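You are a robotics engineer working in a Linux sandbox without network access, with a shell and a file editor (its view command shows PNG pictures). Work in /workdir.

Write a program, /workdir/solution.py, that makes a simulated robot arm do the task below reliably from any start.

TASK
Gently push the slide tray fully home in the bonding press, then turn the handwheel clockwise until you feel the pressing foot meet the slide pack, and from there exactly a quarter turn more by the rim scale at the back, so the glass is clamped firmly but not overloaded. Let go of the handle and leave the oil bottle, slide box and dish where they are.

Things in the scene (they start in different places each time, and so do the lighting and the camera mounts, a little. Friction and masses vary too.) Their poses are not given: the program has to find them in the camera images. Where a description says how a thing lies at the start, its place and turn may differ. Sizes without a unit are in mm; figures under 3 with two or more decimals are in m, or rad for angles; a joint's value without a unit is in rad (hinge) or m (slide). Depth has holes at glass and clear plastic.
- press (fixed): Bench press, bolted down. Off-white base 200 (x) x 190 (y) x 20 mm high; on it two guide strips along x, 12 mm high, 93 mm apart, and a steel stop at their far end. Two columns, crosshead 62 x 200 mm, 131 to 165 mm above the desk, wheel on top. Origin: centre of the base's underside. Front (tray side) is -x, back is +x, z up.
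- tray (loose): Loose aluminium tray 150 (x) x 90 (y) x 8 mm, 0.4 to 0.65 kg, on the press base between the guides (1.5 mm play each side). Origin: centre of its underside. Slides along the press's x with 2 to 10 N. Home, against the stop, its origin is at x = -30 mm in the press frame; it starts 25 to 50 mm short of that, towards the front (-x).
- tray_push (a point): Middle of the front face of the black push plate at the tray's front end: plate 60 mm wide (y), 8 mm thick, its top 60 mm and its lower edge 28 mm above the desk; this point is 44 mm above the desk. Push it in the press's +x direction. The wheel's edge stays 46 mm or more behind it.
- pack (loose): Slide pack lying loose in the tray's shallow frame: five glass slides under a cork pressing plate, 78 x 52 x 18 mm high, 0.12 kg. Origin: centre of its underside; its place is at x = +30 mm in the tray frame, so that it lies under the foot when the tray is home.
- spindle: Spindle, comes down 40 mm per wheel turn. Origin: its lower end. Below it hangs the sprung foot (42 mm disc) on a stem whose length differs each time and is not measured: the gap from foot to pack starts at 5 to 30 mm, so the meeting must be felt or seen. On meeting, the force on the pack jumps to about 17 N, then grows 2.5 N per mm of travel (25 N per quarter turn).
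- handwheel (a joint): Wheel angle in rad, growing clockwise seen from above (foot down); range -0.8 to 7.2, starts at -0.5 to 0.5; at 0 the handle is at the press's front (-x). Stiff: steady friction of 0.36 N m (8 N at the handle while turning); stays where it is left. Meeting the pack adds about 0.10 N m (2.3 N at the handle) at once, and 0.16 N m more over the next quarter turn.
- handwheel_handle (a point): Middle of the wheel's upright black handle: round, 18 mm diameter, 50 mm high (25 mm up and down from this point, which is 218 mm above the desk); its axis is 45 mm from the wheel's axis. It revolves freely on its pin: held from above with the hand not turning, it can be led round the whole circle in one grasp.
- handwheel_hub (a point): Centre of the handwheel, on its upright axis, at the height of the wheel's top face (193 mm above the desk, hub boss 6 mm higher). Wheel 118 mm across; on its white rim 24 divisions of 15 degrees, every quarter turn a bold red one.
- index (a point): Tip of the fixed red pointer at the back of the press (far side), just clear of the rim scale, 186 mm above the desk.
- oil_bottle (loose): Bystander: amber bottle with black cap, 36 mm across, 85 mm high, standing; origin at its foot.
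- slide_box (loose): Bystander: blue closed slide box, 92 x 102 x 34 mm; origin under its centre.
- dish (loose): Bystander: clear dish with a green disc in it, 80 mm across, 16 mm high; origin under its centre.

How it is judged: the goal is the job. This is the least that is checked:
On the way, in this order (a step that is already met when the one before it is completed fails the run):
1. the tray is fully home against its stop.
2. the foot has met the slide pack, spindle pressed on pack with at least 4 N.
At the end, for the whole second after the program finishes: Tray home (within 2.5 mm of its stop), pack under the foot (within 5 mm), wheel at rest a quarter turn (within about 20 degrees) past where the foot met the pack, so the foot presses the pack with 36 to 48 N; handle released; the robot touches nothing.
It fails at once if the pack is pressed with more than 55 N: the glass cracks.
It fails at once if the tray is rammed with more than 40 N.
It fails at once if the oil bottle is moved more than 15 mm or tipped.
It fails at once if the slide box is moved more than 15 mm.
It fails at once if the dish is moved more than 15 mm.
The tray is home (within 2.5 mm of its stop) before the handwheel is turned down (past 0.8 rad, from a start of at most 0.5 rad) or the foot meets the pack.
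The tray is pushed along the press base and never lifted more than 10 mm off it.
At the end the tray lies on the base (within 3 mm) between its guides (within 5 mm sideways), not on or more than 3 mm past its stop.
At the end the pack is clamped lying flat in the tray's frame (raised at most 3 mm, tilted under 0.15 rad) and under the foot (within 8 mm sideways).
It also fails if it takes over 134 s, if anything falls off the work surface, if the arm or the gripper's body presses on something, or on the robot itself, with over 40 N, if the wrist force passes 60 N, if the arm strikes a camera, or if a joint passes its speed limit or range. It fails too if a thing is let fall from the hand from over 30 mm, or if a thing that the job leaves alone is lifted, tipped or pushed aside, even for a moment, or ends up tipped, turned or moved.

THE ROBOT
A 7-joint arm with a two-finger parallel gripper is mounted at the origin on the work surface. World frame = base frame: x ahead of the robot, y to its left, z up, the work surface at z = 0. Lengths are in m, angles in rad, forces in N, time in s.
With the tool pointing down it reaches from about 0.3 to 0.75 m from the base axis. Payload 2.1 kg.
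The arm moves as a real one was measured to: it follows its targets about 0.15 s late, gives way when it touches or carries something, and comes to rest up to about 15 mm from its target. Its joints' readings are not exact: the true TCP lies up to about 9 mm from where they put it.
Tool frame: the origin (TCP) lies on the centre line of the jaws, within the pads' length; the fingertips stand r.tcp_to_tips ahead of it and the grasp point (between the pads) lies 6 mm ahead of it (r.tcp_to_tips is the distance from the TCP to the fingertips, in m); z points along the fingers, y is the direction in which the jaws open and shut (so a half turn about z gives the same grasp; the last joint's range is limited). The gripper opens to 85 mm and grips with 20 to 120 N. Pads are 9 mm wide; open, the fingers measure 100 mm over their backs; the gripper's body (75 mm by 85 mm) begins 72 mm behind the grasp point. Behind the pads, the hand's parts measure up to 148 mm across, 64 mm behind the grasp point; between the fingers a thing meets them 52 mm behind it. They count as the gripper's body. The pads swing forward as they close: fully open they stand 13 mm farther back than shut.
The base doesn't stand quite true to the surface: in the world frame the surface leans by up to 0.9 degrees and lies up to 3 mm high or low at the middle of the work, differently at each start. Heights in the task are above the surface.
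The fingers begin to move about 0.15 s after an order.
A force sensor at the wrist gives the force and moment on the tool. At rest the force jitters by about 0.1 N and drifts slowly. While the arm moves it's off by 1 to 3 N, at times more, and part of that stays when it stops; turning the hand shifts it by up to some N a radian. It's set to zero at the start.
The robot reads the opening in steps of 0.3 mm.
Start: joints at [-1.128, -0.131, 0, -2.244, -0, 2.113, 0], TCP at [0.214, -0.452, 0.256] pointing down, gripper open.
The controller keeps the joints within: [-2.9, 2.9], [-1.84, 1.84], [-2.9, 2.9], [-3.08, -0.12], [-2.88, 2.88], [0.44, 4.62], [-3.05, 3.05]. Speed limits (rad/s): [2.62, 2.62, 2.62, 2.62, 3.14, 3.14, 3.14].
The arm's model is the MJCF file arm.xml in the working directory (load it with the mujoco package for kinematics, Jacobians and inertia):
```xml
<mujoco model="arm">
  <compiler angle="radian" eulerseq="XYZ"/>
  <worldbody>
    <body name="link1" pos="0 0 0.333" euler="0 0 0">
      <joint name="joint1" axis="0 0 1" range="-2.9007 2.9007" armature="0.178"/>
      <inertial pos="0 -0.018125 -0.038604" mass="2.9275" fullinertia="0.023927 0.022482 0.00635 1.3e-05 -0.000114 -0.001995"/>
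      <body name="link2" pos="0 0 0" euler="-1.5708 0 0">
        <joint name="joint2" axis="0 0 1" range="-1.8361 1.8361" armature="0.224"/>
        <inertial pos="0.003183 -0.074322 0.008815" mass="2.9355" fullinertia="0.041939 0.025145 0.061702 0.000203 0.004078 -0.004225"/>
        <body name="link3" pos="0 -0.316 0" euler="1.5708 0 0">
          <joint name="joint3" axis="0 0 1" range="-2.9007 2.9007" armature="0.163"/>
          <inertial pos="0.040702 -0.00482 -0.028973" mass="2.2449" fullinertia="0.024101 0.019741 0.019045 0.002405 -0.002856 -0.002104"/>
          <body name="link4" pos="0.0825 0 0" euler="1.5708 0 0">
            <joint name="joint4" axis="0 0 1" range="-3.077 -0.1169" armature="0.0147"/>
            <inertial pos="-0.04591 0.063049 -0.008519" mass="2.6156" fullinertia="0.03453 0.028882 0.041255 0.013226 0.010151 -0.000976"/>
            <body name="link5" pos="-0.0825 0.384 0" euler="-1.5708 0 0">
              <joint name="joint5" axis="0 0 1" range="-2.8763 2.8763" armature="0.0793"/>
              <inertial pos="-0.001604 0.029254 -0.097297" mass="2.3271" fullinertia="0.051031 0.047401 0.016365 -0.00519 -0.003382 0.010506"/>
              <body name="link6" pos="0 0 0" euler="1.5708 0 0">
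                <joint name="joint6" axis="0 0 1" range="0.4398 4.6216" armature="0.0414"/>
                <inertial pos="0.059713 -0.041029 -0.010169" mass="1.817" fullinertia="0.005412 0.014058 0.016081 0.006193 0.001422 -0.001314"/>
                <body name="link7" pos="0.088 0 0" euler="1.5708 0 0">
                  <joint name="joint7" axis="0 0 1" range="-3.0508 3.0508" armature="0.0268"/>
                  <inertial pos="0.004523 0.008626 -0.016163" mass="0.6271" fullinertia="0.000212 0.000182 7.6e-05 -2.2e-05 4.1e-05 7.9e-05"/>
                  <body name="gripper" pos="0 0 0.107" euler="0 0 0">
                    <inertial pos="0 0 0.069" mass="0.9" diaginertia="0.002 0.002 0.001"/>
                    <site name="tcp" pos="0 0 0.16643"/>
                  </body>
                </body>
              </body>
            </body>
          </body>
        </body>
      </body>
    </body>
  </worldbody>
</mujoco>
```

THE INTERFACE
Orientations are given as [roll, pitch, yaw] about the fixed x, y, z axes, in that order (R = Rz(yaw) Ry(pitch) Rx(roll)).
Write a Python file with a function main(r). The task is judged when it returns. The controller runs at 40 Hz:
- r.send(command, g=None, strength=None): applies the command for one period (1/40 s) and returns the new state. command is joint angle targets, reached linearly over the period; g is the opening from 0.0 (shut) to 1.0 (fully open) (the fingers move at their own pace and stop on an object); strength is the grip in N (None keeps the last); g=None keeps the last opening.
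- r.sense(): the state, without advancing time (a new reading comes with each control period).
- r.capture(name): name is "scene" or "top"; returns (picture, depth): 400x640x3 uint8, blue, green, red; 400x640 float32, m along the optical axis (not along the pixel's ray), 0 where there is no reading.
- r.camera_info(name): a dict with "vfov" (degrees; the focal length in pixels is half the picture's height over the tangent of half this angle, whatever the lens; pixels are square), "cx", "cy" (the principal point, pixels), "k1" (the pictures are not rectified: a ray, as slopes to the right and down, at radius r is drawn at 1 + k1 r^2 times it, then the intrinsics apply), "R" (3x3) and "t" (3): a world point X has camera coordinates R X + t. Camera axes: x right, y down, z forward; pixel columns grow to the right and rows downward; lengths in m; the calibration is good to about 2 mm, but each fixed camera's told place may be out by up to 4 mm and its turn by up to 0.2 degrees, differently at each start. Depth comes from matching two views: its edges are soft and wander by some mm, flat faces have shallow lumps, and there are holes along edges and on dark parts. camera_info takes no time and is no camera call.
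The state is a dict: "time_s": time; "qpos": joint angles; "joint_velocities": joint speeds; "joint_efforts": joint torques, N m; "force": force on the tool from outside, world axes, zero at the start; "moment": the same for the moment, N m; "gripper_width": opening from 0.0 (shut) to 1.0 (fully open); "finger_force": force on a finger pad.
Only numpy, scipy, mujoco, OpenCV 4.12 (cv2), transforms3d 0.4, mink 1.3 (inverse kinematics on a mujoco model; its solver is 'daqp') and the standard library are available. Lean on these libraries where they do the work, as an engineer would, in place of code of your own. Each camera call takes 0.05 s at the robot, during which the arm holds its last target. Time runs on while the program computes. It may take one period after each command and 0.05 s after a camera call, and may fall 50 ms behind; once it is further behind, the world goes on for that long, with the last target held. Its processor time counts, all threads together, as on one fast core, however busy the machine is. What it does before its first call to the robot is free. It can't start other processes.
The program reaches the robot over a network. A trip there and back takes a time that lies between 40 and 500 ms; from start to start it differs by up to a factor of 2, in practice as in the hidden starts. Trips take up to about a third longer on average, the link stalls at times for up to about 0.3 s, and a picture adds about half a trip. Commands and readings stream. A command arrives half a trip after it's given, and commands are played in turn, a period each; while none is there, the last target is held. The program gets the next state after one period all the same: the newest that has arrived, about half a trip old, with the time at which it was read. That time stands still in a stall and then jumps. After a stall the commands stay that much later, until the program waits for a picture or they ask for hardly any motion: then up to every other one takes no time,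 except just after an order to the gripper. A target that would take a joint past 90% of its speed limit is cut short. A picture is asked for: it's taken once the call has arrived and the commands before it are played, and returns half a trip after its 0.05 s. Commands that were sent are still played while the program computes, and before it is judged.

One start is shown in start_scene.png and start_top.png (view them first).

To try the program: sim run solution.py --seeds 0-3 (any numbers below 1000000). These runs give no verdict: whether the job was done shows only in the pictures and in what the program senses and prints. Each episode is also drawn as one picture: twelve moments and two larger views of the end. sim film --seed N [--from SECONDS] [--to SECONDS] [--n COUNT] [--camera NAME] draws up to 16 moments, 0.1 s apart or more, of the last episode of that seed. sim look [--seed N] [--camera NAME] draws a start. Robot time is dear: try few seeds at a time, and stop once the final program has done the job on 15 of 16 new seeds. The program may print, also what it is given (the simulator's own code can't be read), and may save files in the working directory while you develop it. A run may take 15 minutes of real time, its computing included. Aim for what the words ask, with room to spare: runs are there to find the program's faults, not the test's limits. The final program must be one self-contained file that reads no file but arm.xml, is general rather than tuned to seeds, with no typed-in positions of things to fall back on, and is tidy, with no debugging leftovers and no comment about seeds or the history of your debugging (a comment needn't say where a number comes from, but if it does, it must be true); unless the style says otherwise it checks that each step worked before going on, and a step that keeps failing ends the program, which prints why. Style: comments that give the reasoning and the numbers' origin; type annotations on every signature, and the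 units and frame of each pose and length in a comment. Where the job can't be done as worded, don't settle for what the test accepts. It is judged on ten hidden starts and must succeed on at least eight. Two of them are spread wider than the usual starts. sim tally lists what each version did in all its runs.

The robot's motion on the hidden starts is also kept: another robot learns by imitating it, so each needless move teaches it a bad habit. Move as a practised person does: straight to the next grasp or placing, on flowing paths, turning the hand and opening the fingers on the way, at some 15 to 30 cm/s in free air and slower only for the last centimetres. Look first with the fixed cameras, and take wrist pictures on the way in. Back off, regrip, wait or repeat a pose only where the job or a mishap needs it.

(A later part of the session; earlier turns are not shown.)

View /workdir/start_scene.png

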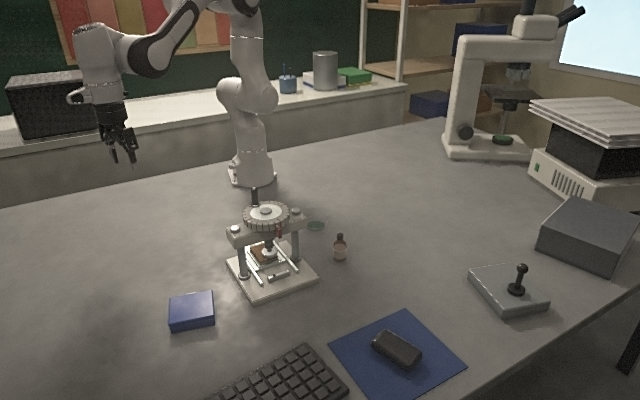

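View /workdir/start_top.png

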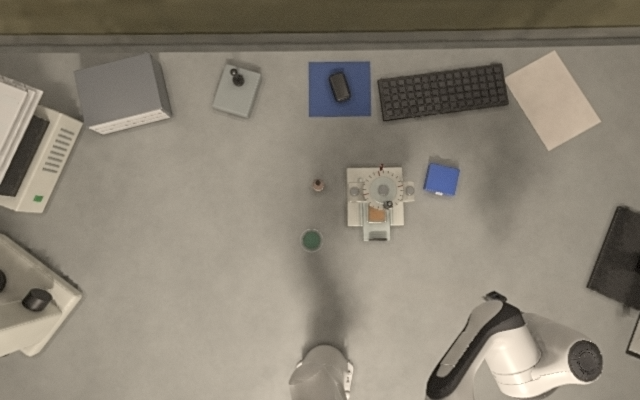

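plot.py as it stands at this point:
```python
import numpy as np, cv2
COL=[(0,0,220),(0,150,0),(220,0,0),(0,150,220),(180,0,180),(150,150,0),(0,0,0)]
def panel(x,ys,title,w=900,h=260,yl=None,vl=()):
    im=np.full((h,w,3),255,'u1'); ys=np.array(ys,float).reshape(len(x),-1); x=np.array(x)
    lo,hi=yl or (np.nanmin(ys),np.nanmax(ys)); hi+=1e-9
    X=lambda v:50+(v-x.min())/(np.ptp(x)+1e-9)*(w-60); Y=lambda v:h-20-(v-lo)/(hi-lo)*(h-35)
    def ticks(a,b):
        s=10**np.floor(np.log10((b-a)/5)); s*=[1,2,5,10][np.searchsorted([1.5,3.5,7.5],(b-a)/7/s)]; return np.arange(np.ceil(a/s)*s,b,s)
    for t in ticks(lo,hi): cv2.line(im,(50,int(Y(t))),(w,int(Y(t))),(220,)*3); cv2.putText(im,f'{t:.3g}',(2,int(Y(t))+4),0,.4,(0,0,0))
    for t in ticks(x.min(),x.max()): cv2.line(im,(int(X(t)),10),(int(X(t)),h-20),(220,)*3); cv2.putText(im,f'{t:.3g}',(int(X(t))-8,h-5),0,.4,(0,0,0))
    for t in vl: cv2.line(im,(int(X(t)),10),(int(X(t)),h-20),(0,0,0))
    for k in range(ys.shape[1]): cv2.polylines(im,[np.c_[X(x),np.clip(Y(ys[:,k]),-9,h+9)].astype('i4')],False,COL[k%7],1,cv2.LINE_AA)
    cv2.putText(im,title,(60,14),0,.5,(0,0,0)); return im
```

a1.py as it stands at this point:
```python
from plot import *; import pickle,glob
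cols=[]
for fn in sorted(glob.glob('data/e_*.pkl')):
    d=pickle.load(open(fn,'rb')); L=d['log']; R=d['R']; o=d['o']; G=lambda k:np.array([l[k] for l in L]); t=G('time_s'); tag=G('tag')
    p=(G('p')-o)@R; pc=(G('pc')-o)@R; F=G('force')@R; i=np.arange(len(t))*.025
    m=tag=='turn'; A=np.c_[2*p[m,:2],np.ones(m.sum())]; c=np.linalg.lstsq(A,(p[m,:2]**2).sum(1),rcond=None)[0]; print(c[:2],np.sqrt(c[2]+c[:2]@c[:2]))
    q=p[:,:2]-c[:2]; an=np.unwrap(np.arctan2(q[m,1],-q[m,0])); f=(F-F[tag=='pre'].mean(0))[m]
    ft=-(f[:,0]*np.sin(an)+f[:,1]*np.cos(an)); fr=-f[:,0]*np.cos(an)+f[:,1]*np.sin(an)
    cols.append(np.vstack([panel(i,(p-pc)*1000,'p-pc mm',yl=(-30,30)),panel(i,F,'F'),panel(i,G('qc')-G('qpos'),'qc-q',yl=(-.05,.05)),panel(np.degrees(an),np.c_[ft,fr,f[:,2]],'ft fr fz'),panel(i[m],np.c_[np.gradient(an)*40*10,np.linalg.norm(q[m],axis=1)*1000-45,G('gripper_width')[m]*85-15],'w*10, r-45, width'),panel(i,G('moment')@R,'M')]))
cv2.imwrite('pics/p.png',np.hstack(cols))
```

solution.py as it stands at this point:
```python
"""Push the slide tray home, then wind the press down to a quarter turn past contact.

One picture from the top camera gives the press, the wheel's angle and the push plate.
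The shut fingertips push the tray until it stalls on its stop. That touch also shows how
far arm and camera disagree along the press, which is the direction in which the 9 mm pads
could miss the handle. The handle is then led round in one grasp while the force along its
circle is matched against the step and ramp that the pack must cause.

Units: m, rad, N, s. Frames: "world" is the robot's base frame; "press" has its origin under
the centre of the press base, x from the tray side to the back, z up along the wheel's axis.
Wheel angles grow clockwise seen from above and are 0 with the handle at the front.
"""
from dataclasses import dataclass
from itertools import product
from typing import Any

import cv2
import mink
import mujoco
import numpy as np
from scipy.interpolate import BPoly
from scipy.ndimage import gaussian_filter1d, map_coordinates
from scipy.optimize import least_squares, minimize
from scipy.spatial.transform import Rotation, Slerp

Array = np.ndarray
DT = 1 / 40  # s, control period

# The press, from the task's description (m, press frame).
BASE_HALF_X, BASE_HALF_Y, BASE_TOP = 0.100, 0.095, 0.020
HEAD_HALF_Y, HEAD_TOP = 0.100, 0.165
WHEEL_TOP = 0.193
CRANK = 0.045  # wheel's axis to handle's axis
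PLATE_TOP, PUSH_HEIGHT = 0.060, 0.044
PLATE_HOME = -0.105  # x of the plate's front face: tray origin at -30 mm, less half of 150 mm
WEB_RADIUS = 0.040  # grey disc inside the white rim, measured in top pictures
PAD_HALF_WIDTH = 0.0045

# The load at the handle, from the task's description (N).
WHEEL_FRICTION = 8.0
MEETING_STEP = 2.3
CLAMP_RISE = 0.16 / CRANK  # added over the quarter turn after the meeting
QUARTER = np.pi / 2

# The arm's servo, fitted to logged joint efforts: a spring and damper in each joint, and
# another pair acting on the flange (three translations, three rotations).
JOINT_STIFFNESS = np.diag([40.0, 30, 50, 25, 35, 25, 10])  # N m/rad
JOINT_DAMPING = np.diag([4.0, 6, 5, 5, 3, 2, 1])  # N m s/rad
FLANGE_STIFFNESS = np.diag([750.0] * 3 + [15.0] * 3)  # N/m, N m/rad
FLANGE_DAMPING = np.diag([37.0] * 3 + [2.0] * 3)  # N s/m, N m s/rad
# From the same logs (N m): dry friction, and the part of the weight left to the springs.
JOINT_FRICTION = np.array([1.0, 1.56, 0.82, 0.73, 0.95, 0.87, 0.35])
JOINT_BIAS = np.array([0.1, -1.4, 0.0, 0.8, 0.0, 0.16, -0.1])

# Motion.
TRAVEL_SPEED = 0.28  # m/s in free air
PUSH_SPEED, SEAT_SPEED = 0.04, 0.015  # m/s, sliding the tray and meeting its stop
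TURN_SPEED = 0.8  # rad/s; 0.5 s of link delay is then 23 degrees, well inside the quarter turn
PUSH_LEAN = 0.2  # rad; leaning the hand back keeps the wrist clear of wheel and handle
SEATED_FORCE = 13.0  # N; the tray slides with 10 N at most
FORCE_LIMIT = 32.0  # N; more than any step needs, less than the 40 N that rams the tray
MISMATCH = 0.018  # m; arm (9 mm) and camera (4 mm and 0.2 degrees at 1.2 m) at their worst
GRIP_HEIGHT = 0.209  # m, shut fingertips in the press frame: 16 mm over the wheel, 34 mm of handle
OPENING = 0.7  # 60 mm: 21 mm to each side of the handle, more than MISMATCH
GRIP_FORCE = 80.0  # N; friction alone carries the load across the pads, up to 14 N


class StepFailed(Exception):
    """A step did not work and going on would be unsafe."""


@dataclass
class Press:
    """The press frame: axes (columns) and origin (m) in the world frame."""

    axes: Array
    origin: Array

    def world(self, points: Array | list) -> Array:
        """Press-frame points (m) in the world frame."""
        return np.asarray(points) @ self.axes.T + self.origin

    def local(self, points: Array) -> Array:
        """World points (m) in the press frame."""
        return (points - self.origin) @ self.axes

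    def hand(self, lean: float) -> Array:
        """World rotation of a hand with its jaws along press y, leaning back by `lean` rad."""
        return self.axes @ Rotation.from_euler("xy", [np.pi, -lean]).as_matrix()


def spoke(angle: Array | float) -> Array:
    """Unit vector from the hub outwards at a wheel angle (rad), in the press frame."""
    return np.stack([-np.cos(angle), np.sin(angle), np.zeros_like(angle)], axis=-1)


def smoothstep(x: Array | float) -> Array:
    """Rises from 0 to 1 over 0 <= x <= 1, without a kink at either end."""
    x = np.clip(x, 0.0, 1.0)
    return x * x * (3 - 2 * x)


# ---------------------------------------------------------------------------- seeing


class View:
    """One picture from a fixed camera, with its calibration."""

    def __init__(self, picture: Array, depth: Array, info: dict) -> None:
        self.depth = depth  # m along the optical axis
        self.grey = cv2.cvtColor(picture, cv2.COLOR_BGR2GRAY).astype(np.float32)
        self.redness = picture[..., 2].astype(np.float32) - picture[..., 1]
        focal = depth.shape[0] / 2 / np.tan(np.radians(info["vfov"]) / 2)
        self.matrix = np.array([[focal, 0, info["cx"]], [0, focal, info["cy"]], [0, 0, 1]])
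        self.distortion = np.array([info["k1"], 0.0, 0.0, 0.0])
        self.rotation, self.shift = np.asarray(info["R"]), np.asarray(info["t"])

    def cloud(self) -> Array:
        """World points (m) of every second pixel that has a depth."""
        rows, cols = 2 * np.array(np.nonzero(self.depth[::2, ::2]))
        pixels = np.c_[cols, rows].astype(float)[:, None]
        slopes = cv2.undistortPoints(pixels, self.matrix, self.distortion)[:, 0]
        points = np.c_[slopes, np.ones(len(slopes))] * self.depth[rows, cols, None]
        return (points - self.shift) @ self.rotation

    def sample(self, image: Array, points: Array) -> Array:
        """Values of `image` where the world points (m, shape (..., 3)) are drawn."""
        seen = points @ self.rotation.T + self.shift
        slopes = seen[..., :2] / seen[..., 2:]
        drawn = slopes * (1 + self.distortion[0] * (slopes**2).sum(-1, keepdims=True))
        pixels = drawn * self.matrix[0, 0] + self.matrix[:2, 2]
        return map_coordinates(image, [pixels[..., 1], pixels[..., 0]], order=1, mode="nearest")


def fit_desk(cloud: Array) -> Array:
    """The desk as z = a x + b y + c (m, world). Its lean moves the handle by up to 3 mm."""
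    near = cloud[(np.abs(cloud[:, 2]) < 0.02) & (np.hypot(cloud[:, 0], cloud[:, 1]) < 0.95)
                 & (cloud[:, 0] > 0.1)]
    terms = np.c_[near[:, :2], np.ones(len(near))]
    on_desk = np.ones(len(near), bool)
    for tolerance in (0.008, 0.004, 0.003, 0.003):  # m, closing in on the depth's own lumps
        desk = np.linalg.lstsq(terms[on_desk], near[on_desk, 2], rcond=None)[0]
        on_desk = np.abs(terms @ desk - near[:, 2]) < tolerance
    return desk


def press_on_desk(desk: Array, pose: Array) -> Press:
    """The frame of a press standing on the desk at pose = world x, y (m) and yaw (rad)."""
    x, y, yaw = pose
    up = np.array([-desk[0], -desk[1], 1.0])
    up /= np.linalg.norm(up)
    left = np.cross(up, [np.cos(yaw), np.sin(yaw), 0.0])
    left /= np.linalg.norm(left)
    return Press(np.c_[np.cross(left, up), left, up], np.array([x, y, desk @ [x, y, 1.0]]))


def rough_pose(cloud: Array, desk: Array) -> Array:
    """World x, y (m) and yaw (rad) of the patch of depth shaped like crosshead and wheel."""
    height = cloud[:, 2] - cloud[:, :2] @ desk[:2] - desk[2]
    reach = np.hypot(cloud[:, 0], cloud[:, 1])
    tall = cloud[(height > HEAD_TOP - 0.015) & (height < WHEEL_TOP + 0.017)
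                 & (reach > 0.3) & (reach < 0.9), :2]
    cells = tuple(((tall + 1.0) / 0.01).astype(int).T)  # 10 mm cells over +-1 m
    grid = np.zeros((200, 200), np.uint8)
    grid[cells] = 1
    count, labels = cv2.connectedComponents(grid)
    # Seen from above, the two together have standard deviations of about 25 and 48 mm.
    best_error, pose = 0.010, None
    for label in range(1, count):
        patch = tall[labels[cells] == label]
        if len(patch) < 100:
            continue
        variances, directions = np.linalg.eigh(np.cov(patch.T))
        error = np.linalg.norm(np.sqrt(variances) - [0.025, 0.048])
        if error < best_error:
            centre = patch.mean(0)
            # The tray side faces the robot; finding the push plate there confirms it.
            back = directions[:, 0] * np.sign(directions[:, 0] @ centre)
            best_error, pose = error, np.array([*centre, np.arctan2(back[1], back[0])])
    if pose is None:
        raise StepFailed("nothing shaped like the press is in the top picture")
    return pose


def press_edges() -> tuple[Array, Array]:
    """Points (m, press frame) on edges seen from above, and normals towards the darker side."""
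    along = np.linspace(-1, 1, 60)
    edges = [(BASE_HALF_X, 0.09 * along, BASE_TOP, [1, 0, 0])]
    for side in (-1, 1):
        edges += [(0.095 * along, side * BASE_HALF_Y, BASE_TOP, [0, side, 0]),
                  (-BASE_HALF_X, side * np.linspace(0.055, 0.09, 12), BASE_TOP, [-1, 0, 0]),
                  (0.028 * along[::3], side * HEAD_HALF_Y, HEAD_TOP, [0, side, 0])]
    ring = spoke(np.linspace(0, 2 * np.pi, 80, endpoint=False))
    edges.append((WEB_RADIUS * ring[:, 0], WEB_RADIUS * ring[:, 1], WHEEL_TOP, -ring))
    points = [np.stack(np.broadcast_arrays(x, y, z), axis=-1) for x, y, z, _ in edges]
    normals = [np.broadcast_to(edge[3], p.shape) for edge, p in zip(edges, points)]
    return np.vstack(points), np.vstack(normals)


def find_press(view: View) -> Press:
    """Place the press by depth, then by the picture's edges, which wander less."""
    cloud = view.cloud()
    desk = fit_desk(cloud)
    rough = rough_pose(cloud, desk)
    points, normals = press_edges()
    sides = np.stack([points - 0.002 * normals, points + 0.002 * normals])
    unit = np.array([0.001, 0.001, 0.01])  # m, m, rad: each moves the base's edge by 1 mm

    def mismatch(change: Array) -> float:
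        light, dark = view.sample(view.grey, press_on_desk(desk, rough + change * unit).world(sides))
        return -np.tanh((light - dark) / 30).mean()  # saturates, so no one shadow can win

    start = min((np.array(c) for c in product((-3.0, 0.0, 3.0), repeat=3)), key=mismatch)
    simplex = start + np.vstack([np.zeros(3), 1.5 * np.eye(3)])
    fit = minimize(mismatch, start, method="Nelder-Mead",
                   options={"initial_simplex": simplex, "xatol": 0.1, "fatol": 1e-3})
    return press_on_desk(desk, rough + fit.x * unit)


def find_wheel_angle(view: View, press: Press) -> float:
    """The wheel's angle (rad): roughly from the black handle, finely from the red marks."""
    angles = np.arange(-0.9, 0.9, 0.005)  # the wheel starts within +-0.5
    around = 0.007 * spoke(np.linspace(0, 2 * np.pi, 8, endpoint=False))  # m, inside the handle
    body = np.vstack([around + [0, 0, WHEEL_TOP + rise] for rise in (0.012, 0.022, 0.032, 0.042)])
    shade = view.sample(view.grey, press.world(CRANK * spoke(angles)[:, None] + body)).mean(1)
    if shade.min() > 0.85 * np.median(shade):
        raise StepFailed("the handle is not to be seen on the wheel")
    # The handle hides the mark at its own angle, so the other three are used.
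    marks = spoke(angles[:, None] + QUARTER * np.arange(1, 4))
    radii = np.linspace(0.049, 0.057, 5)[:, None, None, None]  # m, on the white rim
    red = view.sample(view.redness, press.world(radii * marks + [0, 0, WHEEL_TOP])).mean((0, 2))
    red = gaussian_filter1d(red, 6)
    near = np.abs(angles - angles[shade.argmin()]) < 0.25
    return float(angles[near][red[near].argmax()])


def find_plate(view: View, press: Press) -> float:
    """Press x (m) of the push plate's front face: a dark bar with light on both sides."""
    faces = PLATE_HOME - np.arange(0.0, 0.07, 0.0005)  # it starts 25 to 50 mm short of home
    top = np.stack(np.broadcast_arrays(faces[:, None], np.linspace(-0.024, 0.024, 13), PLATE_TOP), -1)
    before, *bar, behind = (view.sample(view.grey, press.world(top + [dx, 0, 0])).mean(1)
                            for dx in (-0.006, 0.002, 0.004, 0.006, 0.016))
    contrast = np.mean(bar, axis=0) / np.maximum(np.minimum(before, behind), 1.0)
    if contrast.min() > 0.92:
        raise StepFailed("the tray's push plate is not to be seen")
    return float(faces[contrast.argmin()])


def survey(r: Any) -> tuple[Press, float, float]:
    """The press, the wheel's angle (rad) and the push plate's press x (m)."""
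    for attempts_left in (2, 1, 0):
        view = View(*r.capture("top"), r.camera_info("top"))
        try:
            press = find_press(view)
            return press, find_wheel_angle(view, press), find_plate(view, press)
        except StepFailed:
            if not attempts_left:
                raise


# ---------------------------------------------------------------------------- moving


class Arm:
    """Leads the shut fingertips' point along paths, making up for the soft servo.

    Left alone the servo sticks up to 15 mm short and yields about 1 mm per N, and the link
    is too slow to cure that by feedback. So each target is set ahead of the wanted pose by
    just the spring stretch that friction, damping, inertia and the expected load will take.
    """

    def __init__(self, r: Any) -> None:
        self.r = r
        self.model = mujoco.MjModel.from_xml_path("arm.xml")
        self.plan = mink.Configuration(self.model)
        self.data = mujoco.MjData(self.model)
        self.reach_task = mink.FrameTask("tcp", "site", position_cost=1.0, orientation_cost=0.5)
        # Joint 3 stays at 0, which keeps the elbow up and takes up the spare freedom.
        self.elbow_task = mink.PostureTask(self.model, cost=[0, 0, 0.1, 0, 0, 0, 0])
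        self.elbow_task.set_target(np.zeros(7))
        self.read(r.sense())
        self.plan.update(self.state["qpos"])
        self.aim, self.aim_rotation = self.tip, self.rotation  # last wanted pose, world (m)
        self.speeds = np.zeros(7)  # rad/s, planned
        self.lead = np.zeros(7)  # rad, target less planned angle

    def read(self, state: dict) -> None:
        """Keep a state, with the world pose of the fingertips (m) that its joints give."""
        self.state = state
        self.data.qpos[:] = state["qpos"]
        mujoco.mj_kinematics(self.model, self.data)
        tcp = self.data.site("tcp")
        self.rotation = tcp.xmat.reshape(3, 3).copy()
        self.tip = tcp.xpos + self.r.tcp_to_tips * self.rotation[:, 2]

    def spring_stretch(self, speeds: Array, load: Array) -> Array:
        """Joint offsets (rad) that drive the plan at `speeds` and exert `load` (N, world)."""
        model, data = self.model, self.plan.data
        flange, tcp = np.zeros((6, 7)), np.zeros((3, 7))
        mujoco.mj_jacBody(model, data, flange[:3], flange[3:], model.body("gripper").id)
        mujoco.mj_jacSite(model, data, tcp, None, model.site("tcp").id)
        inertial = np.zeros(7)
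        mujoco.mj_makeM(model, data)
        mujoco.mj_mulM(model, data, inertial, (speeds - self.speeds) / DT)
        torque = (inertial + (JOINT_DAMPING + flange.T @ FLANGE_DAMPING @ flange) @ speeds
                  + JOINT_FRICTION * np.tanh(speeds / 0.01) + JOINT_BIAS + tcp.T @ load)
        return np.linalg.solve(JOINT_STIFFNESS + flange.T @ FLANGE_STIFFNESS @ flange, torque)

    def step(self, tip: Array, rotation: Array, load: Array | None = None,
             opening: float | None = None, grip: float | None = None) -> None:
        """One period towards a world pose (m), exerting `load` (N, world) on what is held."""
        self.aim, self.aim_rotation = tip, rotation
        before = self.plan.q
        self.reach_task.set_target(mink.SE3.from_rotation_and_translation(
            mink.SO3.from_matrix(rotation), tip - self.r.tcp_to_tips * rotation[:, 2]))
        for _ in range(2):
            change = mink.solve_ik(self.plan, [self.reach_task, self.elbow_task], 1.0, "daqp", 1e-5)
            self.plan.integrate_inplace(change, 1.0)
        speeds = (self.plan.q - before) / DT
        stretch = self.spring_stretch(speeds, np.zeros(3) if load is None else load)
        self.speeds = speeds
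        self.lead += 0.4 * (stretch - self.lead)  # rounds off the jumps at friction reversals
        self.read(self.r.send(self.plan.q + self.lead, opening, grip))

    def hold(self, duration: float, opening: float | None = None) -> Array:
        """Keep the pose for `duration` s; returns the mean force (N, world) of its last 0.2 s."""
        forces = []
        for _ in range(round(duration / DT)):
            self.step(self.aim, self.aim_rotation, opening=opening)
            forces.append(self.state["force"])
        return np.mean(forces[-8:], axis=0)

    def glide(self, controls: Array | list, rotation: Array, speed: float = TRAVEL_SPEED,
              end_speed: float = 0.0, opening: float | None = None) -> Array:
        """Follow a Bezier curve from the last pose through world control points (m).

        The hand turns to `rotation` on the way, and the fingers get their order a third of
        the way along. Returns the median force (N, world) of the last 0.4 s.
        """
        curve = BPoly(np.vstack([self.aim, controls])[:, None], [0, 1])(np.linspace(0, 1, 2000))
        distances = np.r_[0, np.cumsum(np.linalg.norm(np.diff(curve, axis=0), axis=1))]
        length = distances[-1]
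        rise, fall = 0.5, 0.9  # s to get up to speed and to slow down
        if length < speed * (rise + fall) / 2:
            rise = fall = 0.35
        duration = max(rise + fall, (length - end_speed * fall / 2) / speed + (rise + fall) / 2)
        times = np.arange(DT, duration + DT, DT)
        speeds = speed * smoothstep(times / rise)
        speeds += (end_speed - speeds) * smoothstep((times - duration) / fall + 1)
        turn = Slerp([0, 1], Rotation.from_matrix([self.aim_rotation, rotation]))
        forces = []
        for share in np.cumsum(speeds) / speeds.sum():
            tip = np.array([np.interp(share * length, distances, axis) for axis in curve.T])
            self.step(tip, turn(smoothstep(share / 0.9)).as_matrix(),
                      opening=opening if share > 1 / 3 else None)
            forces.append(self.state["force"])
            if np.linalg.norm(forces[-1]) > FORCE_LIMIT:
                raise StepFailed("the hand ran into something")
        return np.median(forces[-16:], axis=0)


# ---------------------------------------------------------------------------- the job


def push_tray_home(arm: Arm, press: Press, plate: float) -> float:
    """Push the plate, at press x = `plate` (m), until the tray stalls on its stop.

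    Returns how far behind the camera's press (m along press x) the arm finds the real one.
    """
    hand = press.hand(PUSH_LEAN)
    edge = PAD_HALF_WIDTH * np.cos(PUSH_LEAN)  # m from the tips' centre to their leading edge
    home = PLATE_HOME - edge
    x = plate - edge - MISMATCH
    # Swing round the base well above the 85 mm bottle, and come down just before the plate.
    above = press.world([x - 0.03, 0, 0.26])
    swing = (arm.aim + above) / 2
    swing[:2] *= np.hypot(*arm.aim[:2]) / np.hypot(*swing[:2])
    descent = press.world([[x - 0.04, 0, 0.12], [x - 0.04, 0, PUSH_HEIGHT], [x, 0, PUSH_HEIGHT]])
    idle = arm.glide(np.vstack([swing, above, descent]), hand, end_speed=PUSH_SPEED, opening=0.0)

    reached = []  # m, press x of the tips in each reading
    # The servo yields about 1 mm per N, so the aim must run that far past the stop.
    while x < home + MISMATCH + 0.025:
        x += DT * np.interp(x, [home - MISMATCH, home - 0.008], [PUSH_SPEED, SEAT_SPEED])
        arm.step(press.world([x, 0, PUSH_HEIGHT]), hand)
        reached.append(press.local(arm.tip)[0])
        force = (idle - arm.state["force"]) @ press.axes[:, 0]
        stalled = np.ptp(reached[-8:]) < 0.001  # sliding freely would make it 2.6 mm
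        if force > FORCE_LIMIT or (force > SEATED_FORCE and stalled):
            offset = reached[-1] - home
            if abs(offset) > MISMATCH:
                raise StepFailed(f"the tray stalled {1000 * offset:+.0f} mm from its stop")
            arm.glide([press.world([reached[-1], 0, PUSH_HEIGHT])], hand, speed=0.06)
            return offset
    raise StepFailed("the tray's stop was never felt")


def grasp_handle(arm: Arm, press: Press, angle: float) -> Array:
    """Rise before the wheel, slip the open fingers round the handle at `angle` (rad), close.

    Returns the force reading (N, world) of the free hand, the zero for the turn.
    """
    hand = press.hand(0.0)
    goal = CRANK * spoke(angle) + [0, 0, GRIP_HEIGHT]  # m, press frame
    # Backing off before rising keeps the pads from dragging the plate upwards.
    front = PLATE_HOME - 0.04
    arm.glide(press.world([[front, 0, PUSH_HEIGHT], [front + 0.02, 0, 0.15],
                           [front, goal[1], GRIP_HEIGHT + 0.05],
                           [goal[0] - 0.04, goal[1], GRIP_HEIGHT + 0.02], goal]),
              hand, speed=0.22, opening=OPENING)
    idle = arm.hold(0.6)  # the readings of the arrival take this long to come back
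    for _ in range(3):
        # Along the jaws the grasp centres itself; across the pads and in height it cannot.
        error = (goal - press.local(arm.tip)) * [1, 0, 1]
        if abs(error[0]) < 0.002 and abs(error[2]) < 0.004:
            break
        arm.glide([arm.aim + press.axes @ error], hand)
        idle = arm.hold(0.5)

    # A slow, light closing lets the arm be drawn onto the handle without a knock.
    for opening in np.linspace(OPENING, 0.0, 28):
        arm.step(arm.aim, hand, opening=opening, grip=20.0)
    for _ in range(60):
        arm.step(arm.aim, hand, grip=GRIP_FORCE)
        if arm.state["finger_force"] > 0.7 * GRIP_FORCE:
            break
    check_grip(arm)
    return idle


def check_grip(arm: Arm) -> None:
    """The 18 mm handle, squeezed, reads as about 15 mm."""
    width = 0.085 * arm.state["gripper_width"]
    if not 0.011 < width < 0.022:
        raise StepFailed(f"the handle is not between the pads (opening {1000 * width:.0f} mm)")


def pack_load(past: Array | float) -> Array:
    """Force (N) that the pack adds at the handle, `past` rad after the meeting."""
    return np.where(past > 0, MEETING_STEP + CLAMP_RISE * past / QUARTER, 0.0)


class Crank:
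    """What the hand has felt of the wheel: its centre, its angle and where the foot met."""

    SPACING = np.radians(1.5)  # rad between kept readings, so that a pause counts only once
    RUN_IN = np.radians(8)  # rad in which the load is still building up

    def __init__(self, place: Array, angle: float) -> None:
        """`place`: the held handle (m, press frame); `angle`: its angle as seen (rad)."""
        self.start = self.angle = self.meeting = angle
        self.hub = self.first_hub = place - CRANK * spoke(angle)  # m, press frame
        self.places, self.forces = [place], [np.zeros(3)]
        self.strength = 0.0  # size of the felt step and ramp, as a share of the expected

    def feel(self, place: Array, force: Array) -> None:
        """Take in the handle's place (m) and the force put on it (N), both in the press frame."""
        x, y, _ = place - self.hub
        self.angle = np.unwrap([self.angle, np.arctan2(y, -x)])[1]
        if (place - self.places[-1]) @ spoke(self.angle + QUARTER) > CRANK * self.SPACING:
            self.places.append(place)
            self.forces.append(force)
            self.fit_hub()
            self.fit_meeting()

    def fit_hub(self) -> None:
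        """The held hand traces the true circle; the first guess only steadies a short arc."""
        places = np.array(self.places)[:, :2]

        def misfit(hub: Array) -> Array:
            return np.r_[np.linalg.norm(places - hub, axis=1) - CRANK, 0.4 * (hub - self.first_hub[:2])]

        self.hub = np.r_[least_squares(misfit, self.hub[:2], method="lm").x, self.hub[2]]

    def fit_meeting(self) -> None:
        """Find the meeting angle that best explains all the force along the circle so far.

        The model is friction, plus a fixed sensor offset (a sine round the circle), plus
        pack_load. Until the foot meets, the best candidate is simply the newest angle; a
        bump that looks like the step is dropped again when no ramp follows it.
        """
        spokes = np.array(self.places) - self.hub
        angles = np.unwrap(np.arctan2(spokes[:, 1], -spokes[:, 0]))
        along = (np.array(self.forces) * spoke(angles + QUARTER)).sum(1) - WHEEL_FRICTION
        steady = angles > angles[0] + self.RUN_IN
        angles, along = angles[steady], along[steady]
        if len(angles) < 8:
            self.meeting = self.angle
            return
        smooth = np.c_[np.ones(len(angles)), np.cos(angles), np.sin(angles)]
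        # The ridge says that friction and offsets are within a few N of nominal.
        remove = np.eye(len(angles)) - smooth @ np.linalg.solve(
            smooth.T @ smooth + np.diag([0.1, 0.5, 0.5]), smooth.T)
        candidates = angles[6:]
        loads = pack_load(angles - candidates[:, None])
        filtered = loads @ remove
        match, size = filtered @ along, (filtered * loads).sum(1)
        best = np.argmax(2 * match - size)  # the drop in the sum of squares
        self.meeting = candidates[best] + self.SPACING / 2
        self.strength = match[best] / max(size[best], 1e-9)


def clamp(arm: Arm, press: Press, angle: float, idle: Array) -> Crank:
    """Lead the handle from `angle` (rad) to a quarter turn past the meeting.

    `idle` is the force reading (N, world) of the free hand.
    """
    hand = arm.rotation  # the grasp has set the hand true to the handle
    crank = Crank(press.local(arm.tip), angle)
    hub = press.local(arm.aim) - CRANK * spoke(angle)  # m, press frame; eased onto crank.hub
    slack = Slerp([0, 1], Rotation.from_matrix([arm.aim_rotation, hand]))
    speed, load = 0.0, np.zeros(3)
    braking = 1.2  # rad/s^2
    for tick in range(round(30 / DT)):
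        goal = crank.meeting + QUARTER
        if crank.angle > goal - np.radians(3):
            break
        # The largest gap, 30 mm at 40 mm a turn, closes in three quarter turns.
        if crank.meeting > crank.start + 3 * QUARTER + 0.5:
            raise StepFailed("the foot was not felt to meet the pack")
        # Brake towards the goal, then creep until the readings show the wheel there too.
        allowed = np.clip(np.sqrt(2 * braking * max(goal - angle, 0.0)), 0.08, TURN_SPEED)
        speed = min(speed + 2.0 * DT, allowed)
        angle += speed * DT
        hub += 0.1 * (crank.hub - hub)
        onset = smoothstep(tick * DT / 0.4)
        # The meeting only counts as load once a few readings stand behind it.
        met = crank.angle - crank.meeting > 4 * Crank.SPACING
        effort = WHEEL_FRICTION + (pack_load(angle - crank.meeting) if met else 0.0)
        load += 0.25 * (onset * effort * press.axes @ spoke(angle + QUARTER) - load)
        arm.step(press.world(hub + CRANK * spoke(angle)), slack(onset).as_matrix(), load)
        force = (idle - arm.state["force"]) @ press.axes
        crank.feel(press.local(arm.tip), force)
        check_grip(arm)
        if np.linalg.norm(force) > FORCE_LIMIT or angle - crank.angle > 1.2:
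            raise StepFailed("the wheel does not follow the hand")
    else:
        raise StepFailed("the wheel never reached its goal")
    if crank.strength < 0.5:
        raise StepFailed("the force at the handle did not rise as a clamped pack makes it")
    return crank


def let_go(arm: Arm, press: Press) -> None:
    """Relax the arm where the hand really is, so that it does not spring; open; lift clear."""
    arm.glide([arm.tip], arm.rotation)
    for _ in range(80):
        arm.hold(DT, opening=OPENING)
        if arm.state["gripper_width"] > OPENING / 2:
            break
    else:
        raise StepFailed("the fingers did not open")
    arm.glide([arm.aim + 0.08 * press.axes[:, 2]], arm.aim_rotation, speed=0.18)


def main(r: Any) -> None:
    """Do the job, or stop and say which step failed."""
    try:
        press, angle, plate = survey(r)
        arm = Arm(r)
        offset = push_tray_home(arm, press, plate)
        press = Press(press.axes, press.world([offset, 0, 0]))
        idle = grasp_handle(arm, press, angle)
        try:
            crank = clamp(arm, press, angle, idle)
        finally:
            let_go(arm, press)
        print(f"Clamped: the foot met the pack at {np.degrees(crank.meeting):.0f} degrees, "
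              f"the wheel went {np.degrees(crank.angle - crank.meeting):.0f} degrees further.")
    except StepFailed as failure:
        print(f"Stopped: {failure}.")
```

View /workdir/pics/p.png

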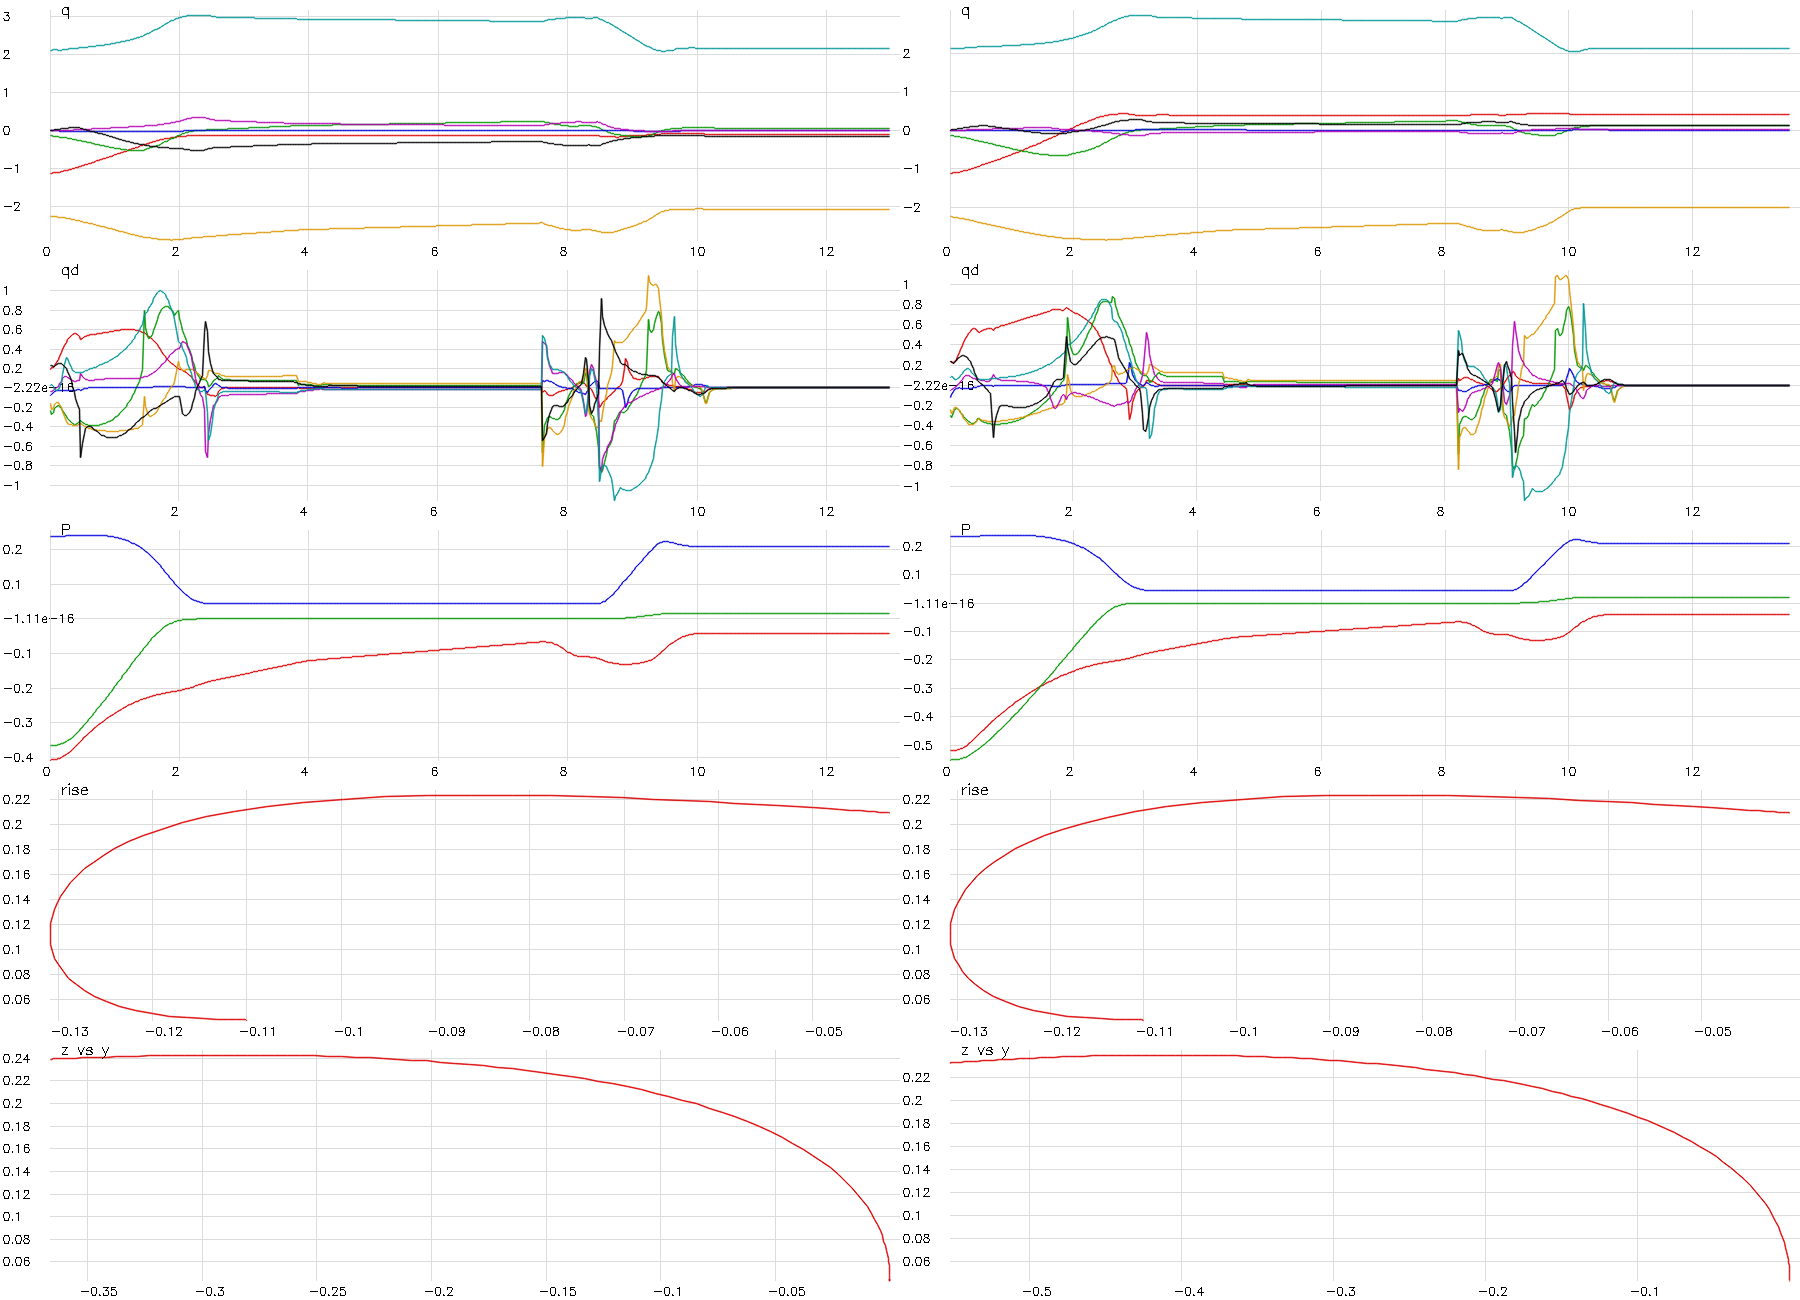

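```bash
cd /workdir; python - <<'E'
s=open('solution.py').read()
s=s.replace("swing[:2] *= np.hypot(*arm.aim[:2]) / np.hypot(*swing[:2])","swing[:2] *= 0.55 / np.hypot(*swing[:2])  # m from the base: keeps the elbow off its limit")
open('solution.py','w').write(s)
E
cat > a6.py <<'E'
from plot import *; import pickle,glob,sys,os
from scipy.spatial.transform import Rotation
cols=[]
for fn in sorted(glob.glob('runs/r_*.pkl'),key=os.path.getmtime)[-int(sys.argv[1]):]:
    d=pickle.load(open(fn,'rb')); L=d['log']; R=d['R']; o=d['o']; G=lambda k:np.array([l[k] for l in L]); t=G('time_s'); tag=G('tag')
    p=(G('tip')-o)@R; pc=(G('aim')-o)@R; F=G('force')@R; i=np.arange(len(t))*.025; W=1800//int(sys.argv[1])
    ims=[panel(i,np.c_[p,pc],fn,w=W,yl=(-.2,.3)),panel(i,F,'F',w=W)]
    k=np.argmin([np.abs(p[30+s:90+s]-pc[30:90]).mean() for s in range(40)]); 
    ims.append(panel(i[k:],np.c_[(p[k:]-pc[:-k])*1000,np.degrees(Rotation.from_matrix(G('R')[k:]@G('Ra')[:-k].transpose(0,2,1)).as_rotvec())@R[:,:2]],f'err delay {k}',w=W,yl=(-20,20)))
    ims.append(panel(i,np.c_[G('gripper_width')*85,G('finger_force')],'grip',w=W))
    m=tag=='clamp'; c=d['crank']
    if m.sum()>20:
        hub=c['hub']+[d['offset'],0,0] if c else np.zeros(3); q=p-hub; an=np.unwrap(np.arctan2(q[m,1],-q[m,0])); f=(F-d['idle']@R)[m]
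        ft=-(f[:,0]*np.sin(an)+f[:,1]*np.cos(an)); fr=-f[:,0]*np.cos(an)+f[:,1]*np.sin(an)
        ims.append(panel(np.degrees(an),np.c_[ft,fr,f[:,2],np.hypot(q[m,0],q[m,1])*1000-45],'ft fr fz r',w=W,h=360,vl=[np.degrees(c['meeting'])] if c else []))
    else: ims.append(np.zeros((360,W,3),'u1'))
    cols.append(np.vstack(ims))
cv2.imwrite('pics/p.png',np.hstack(cols))
E
cat solution.py tail.py > dev.py; sim run dev.py --seeds 2-3; python a6.py 2
```

View /workdir/pics/p.png

```text
seed 2: ran (19.85 s)
  peaks (forces smoothed over 0.04 s; joint_speed as a share of its limit): {'wrist_N': 18.48, 'joint_speed': 0.34}
  printed:
    Clamped: the foot met the pack at 86 degrees, the wheel went 88 degrees further.
    press [0.645 0.002 0.004] -0.25 angle -0.18 plate -0.141 offset -0.0038 strength 1.12 hub [ 0.0028 -0.0089  0.2108]
seed 3: ran (20.0 s)
  peaks (forces smoothed over 0.04 s; joint_speed as a share of its limit): {'wrist_N': 18.38, 'joint_speed': 0.36}
  printed:
    Clamped: the foot met the pack at 140 degrees, the wheel went 88 degrees further.
    press [ 0.608 -0.066 -0.002] 0.05 angle 0.38 plate -0.154 offset -0.0013 strength 1.16 hub [ 0.0007 -0.0048  0.2099]
seed 2 drawn, picture: /workdir/pics/film_10_2.png
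seed 3 drawn, picture: /workdir/pics/film_10_3.png
2 run
```

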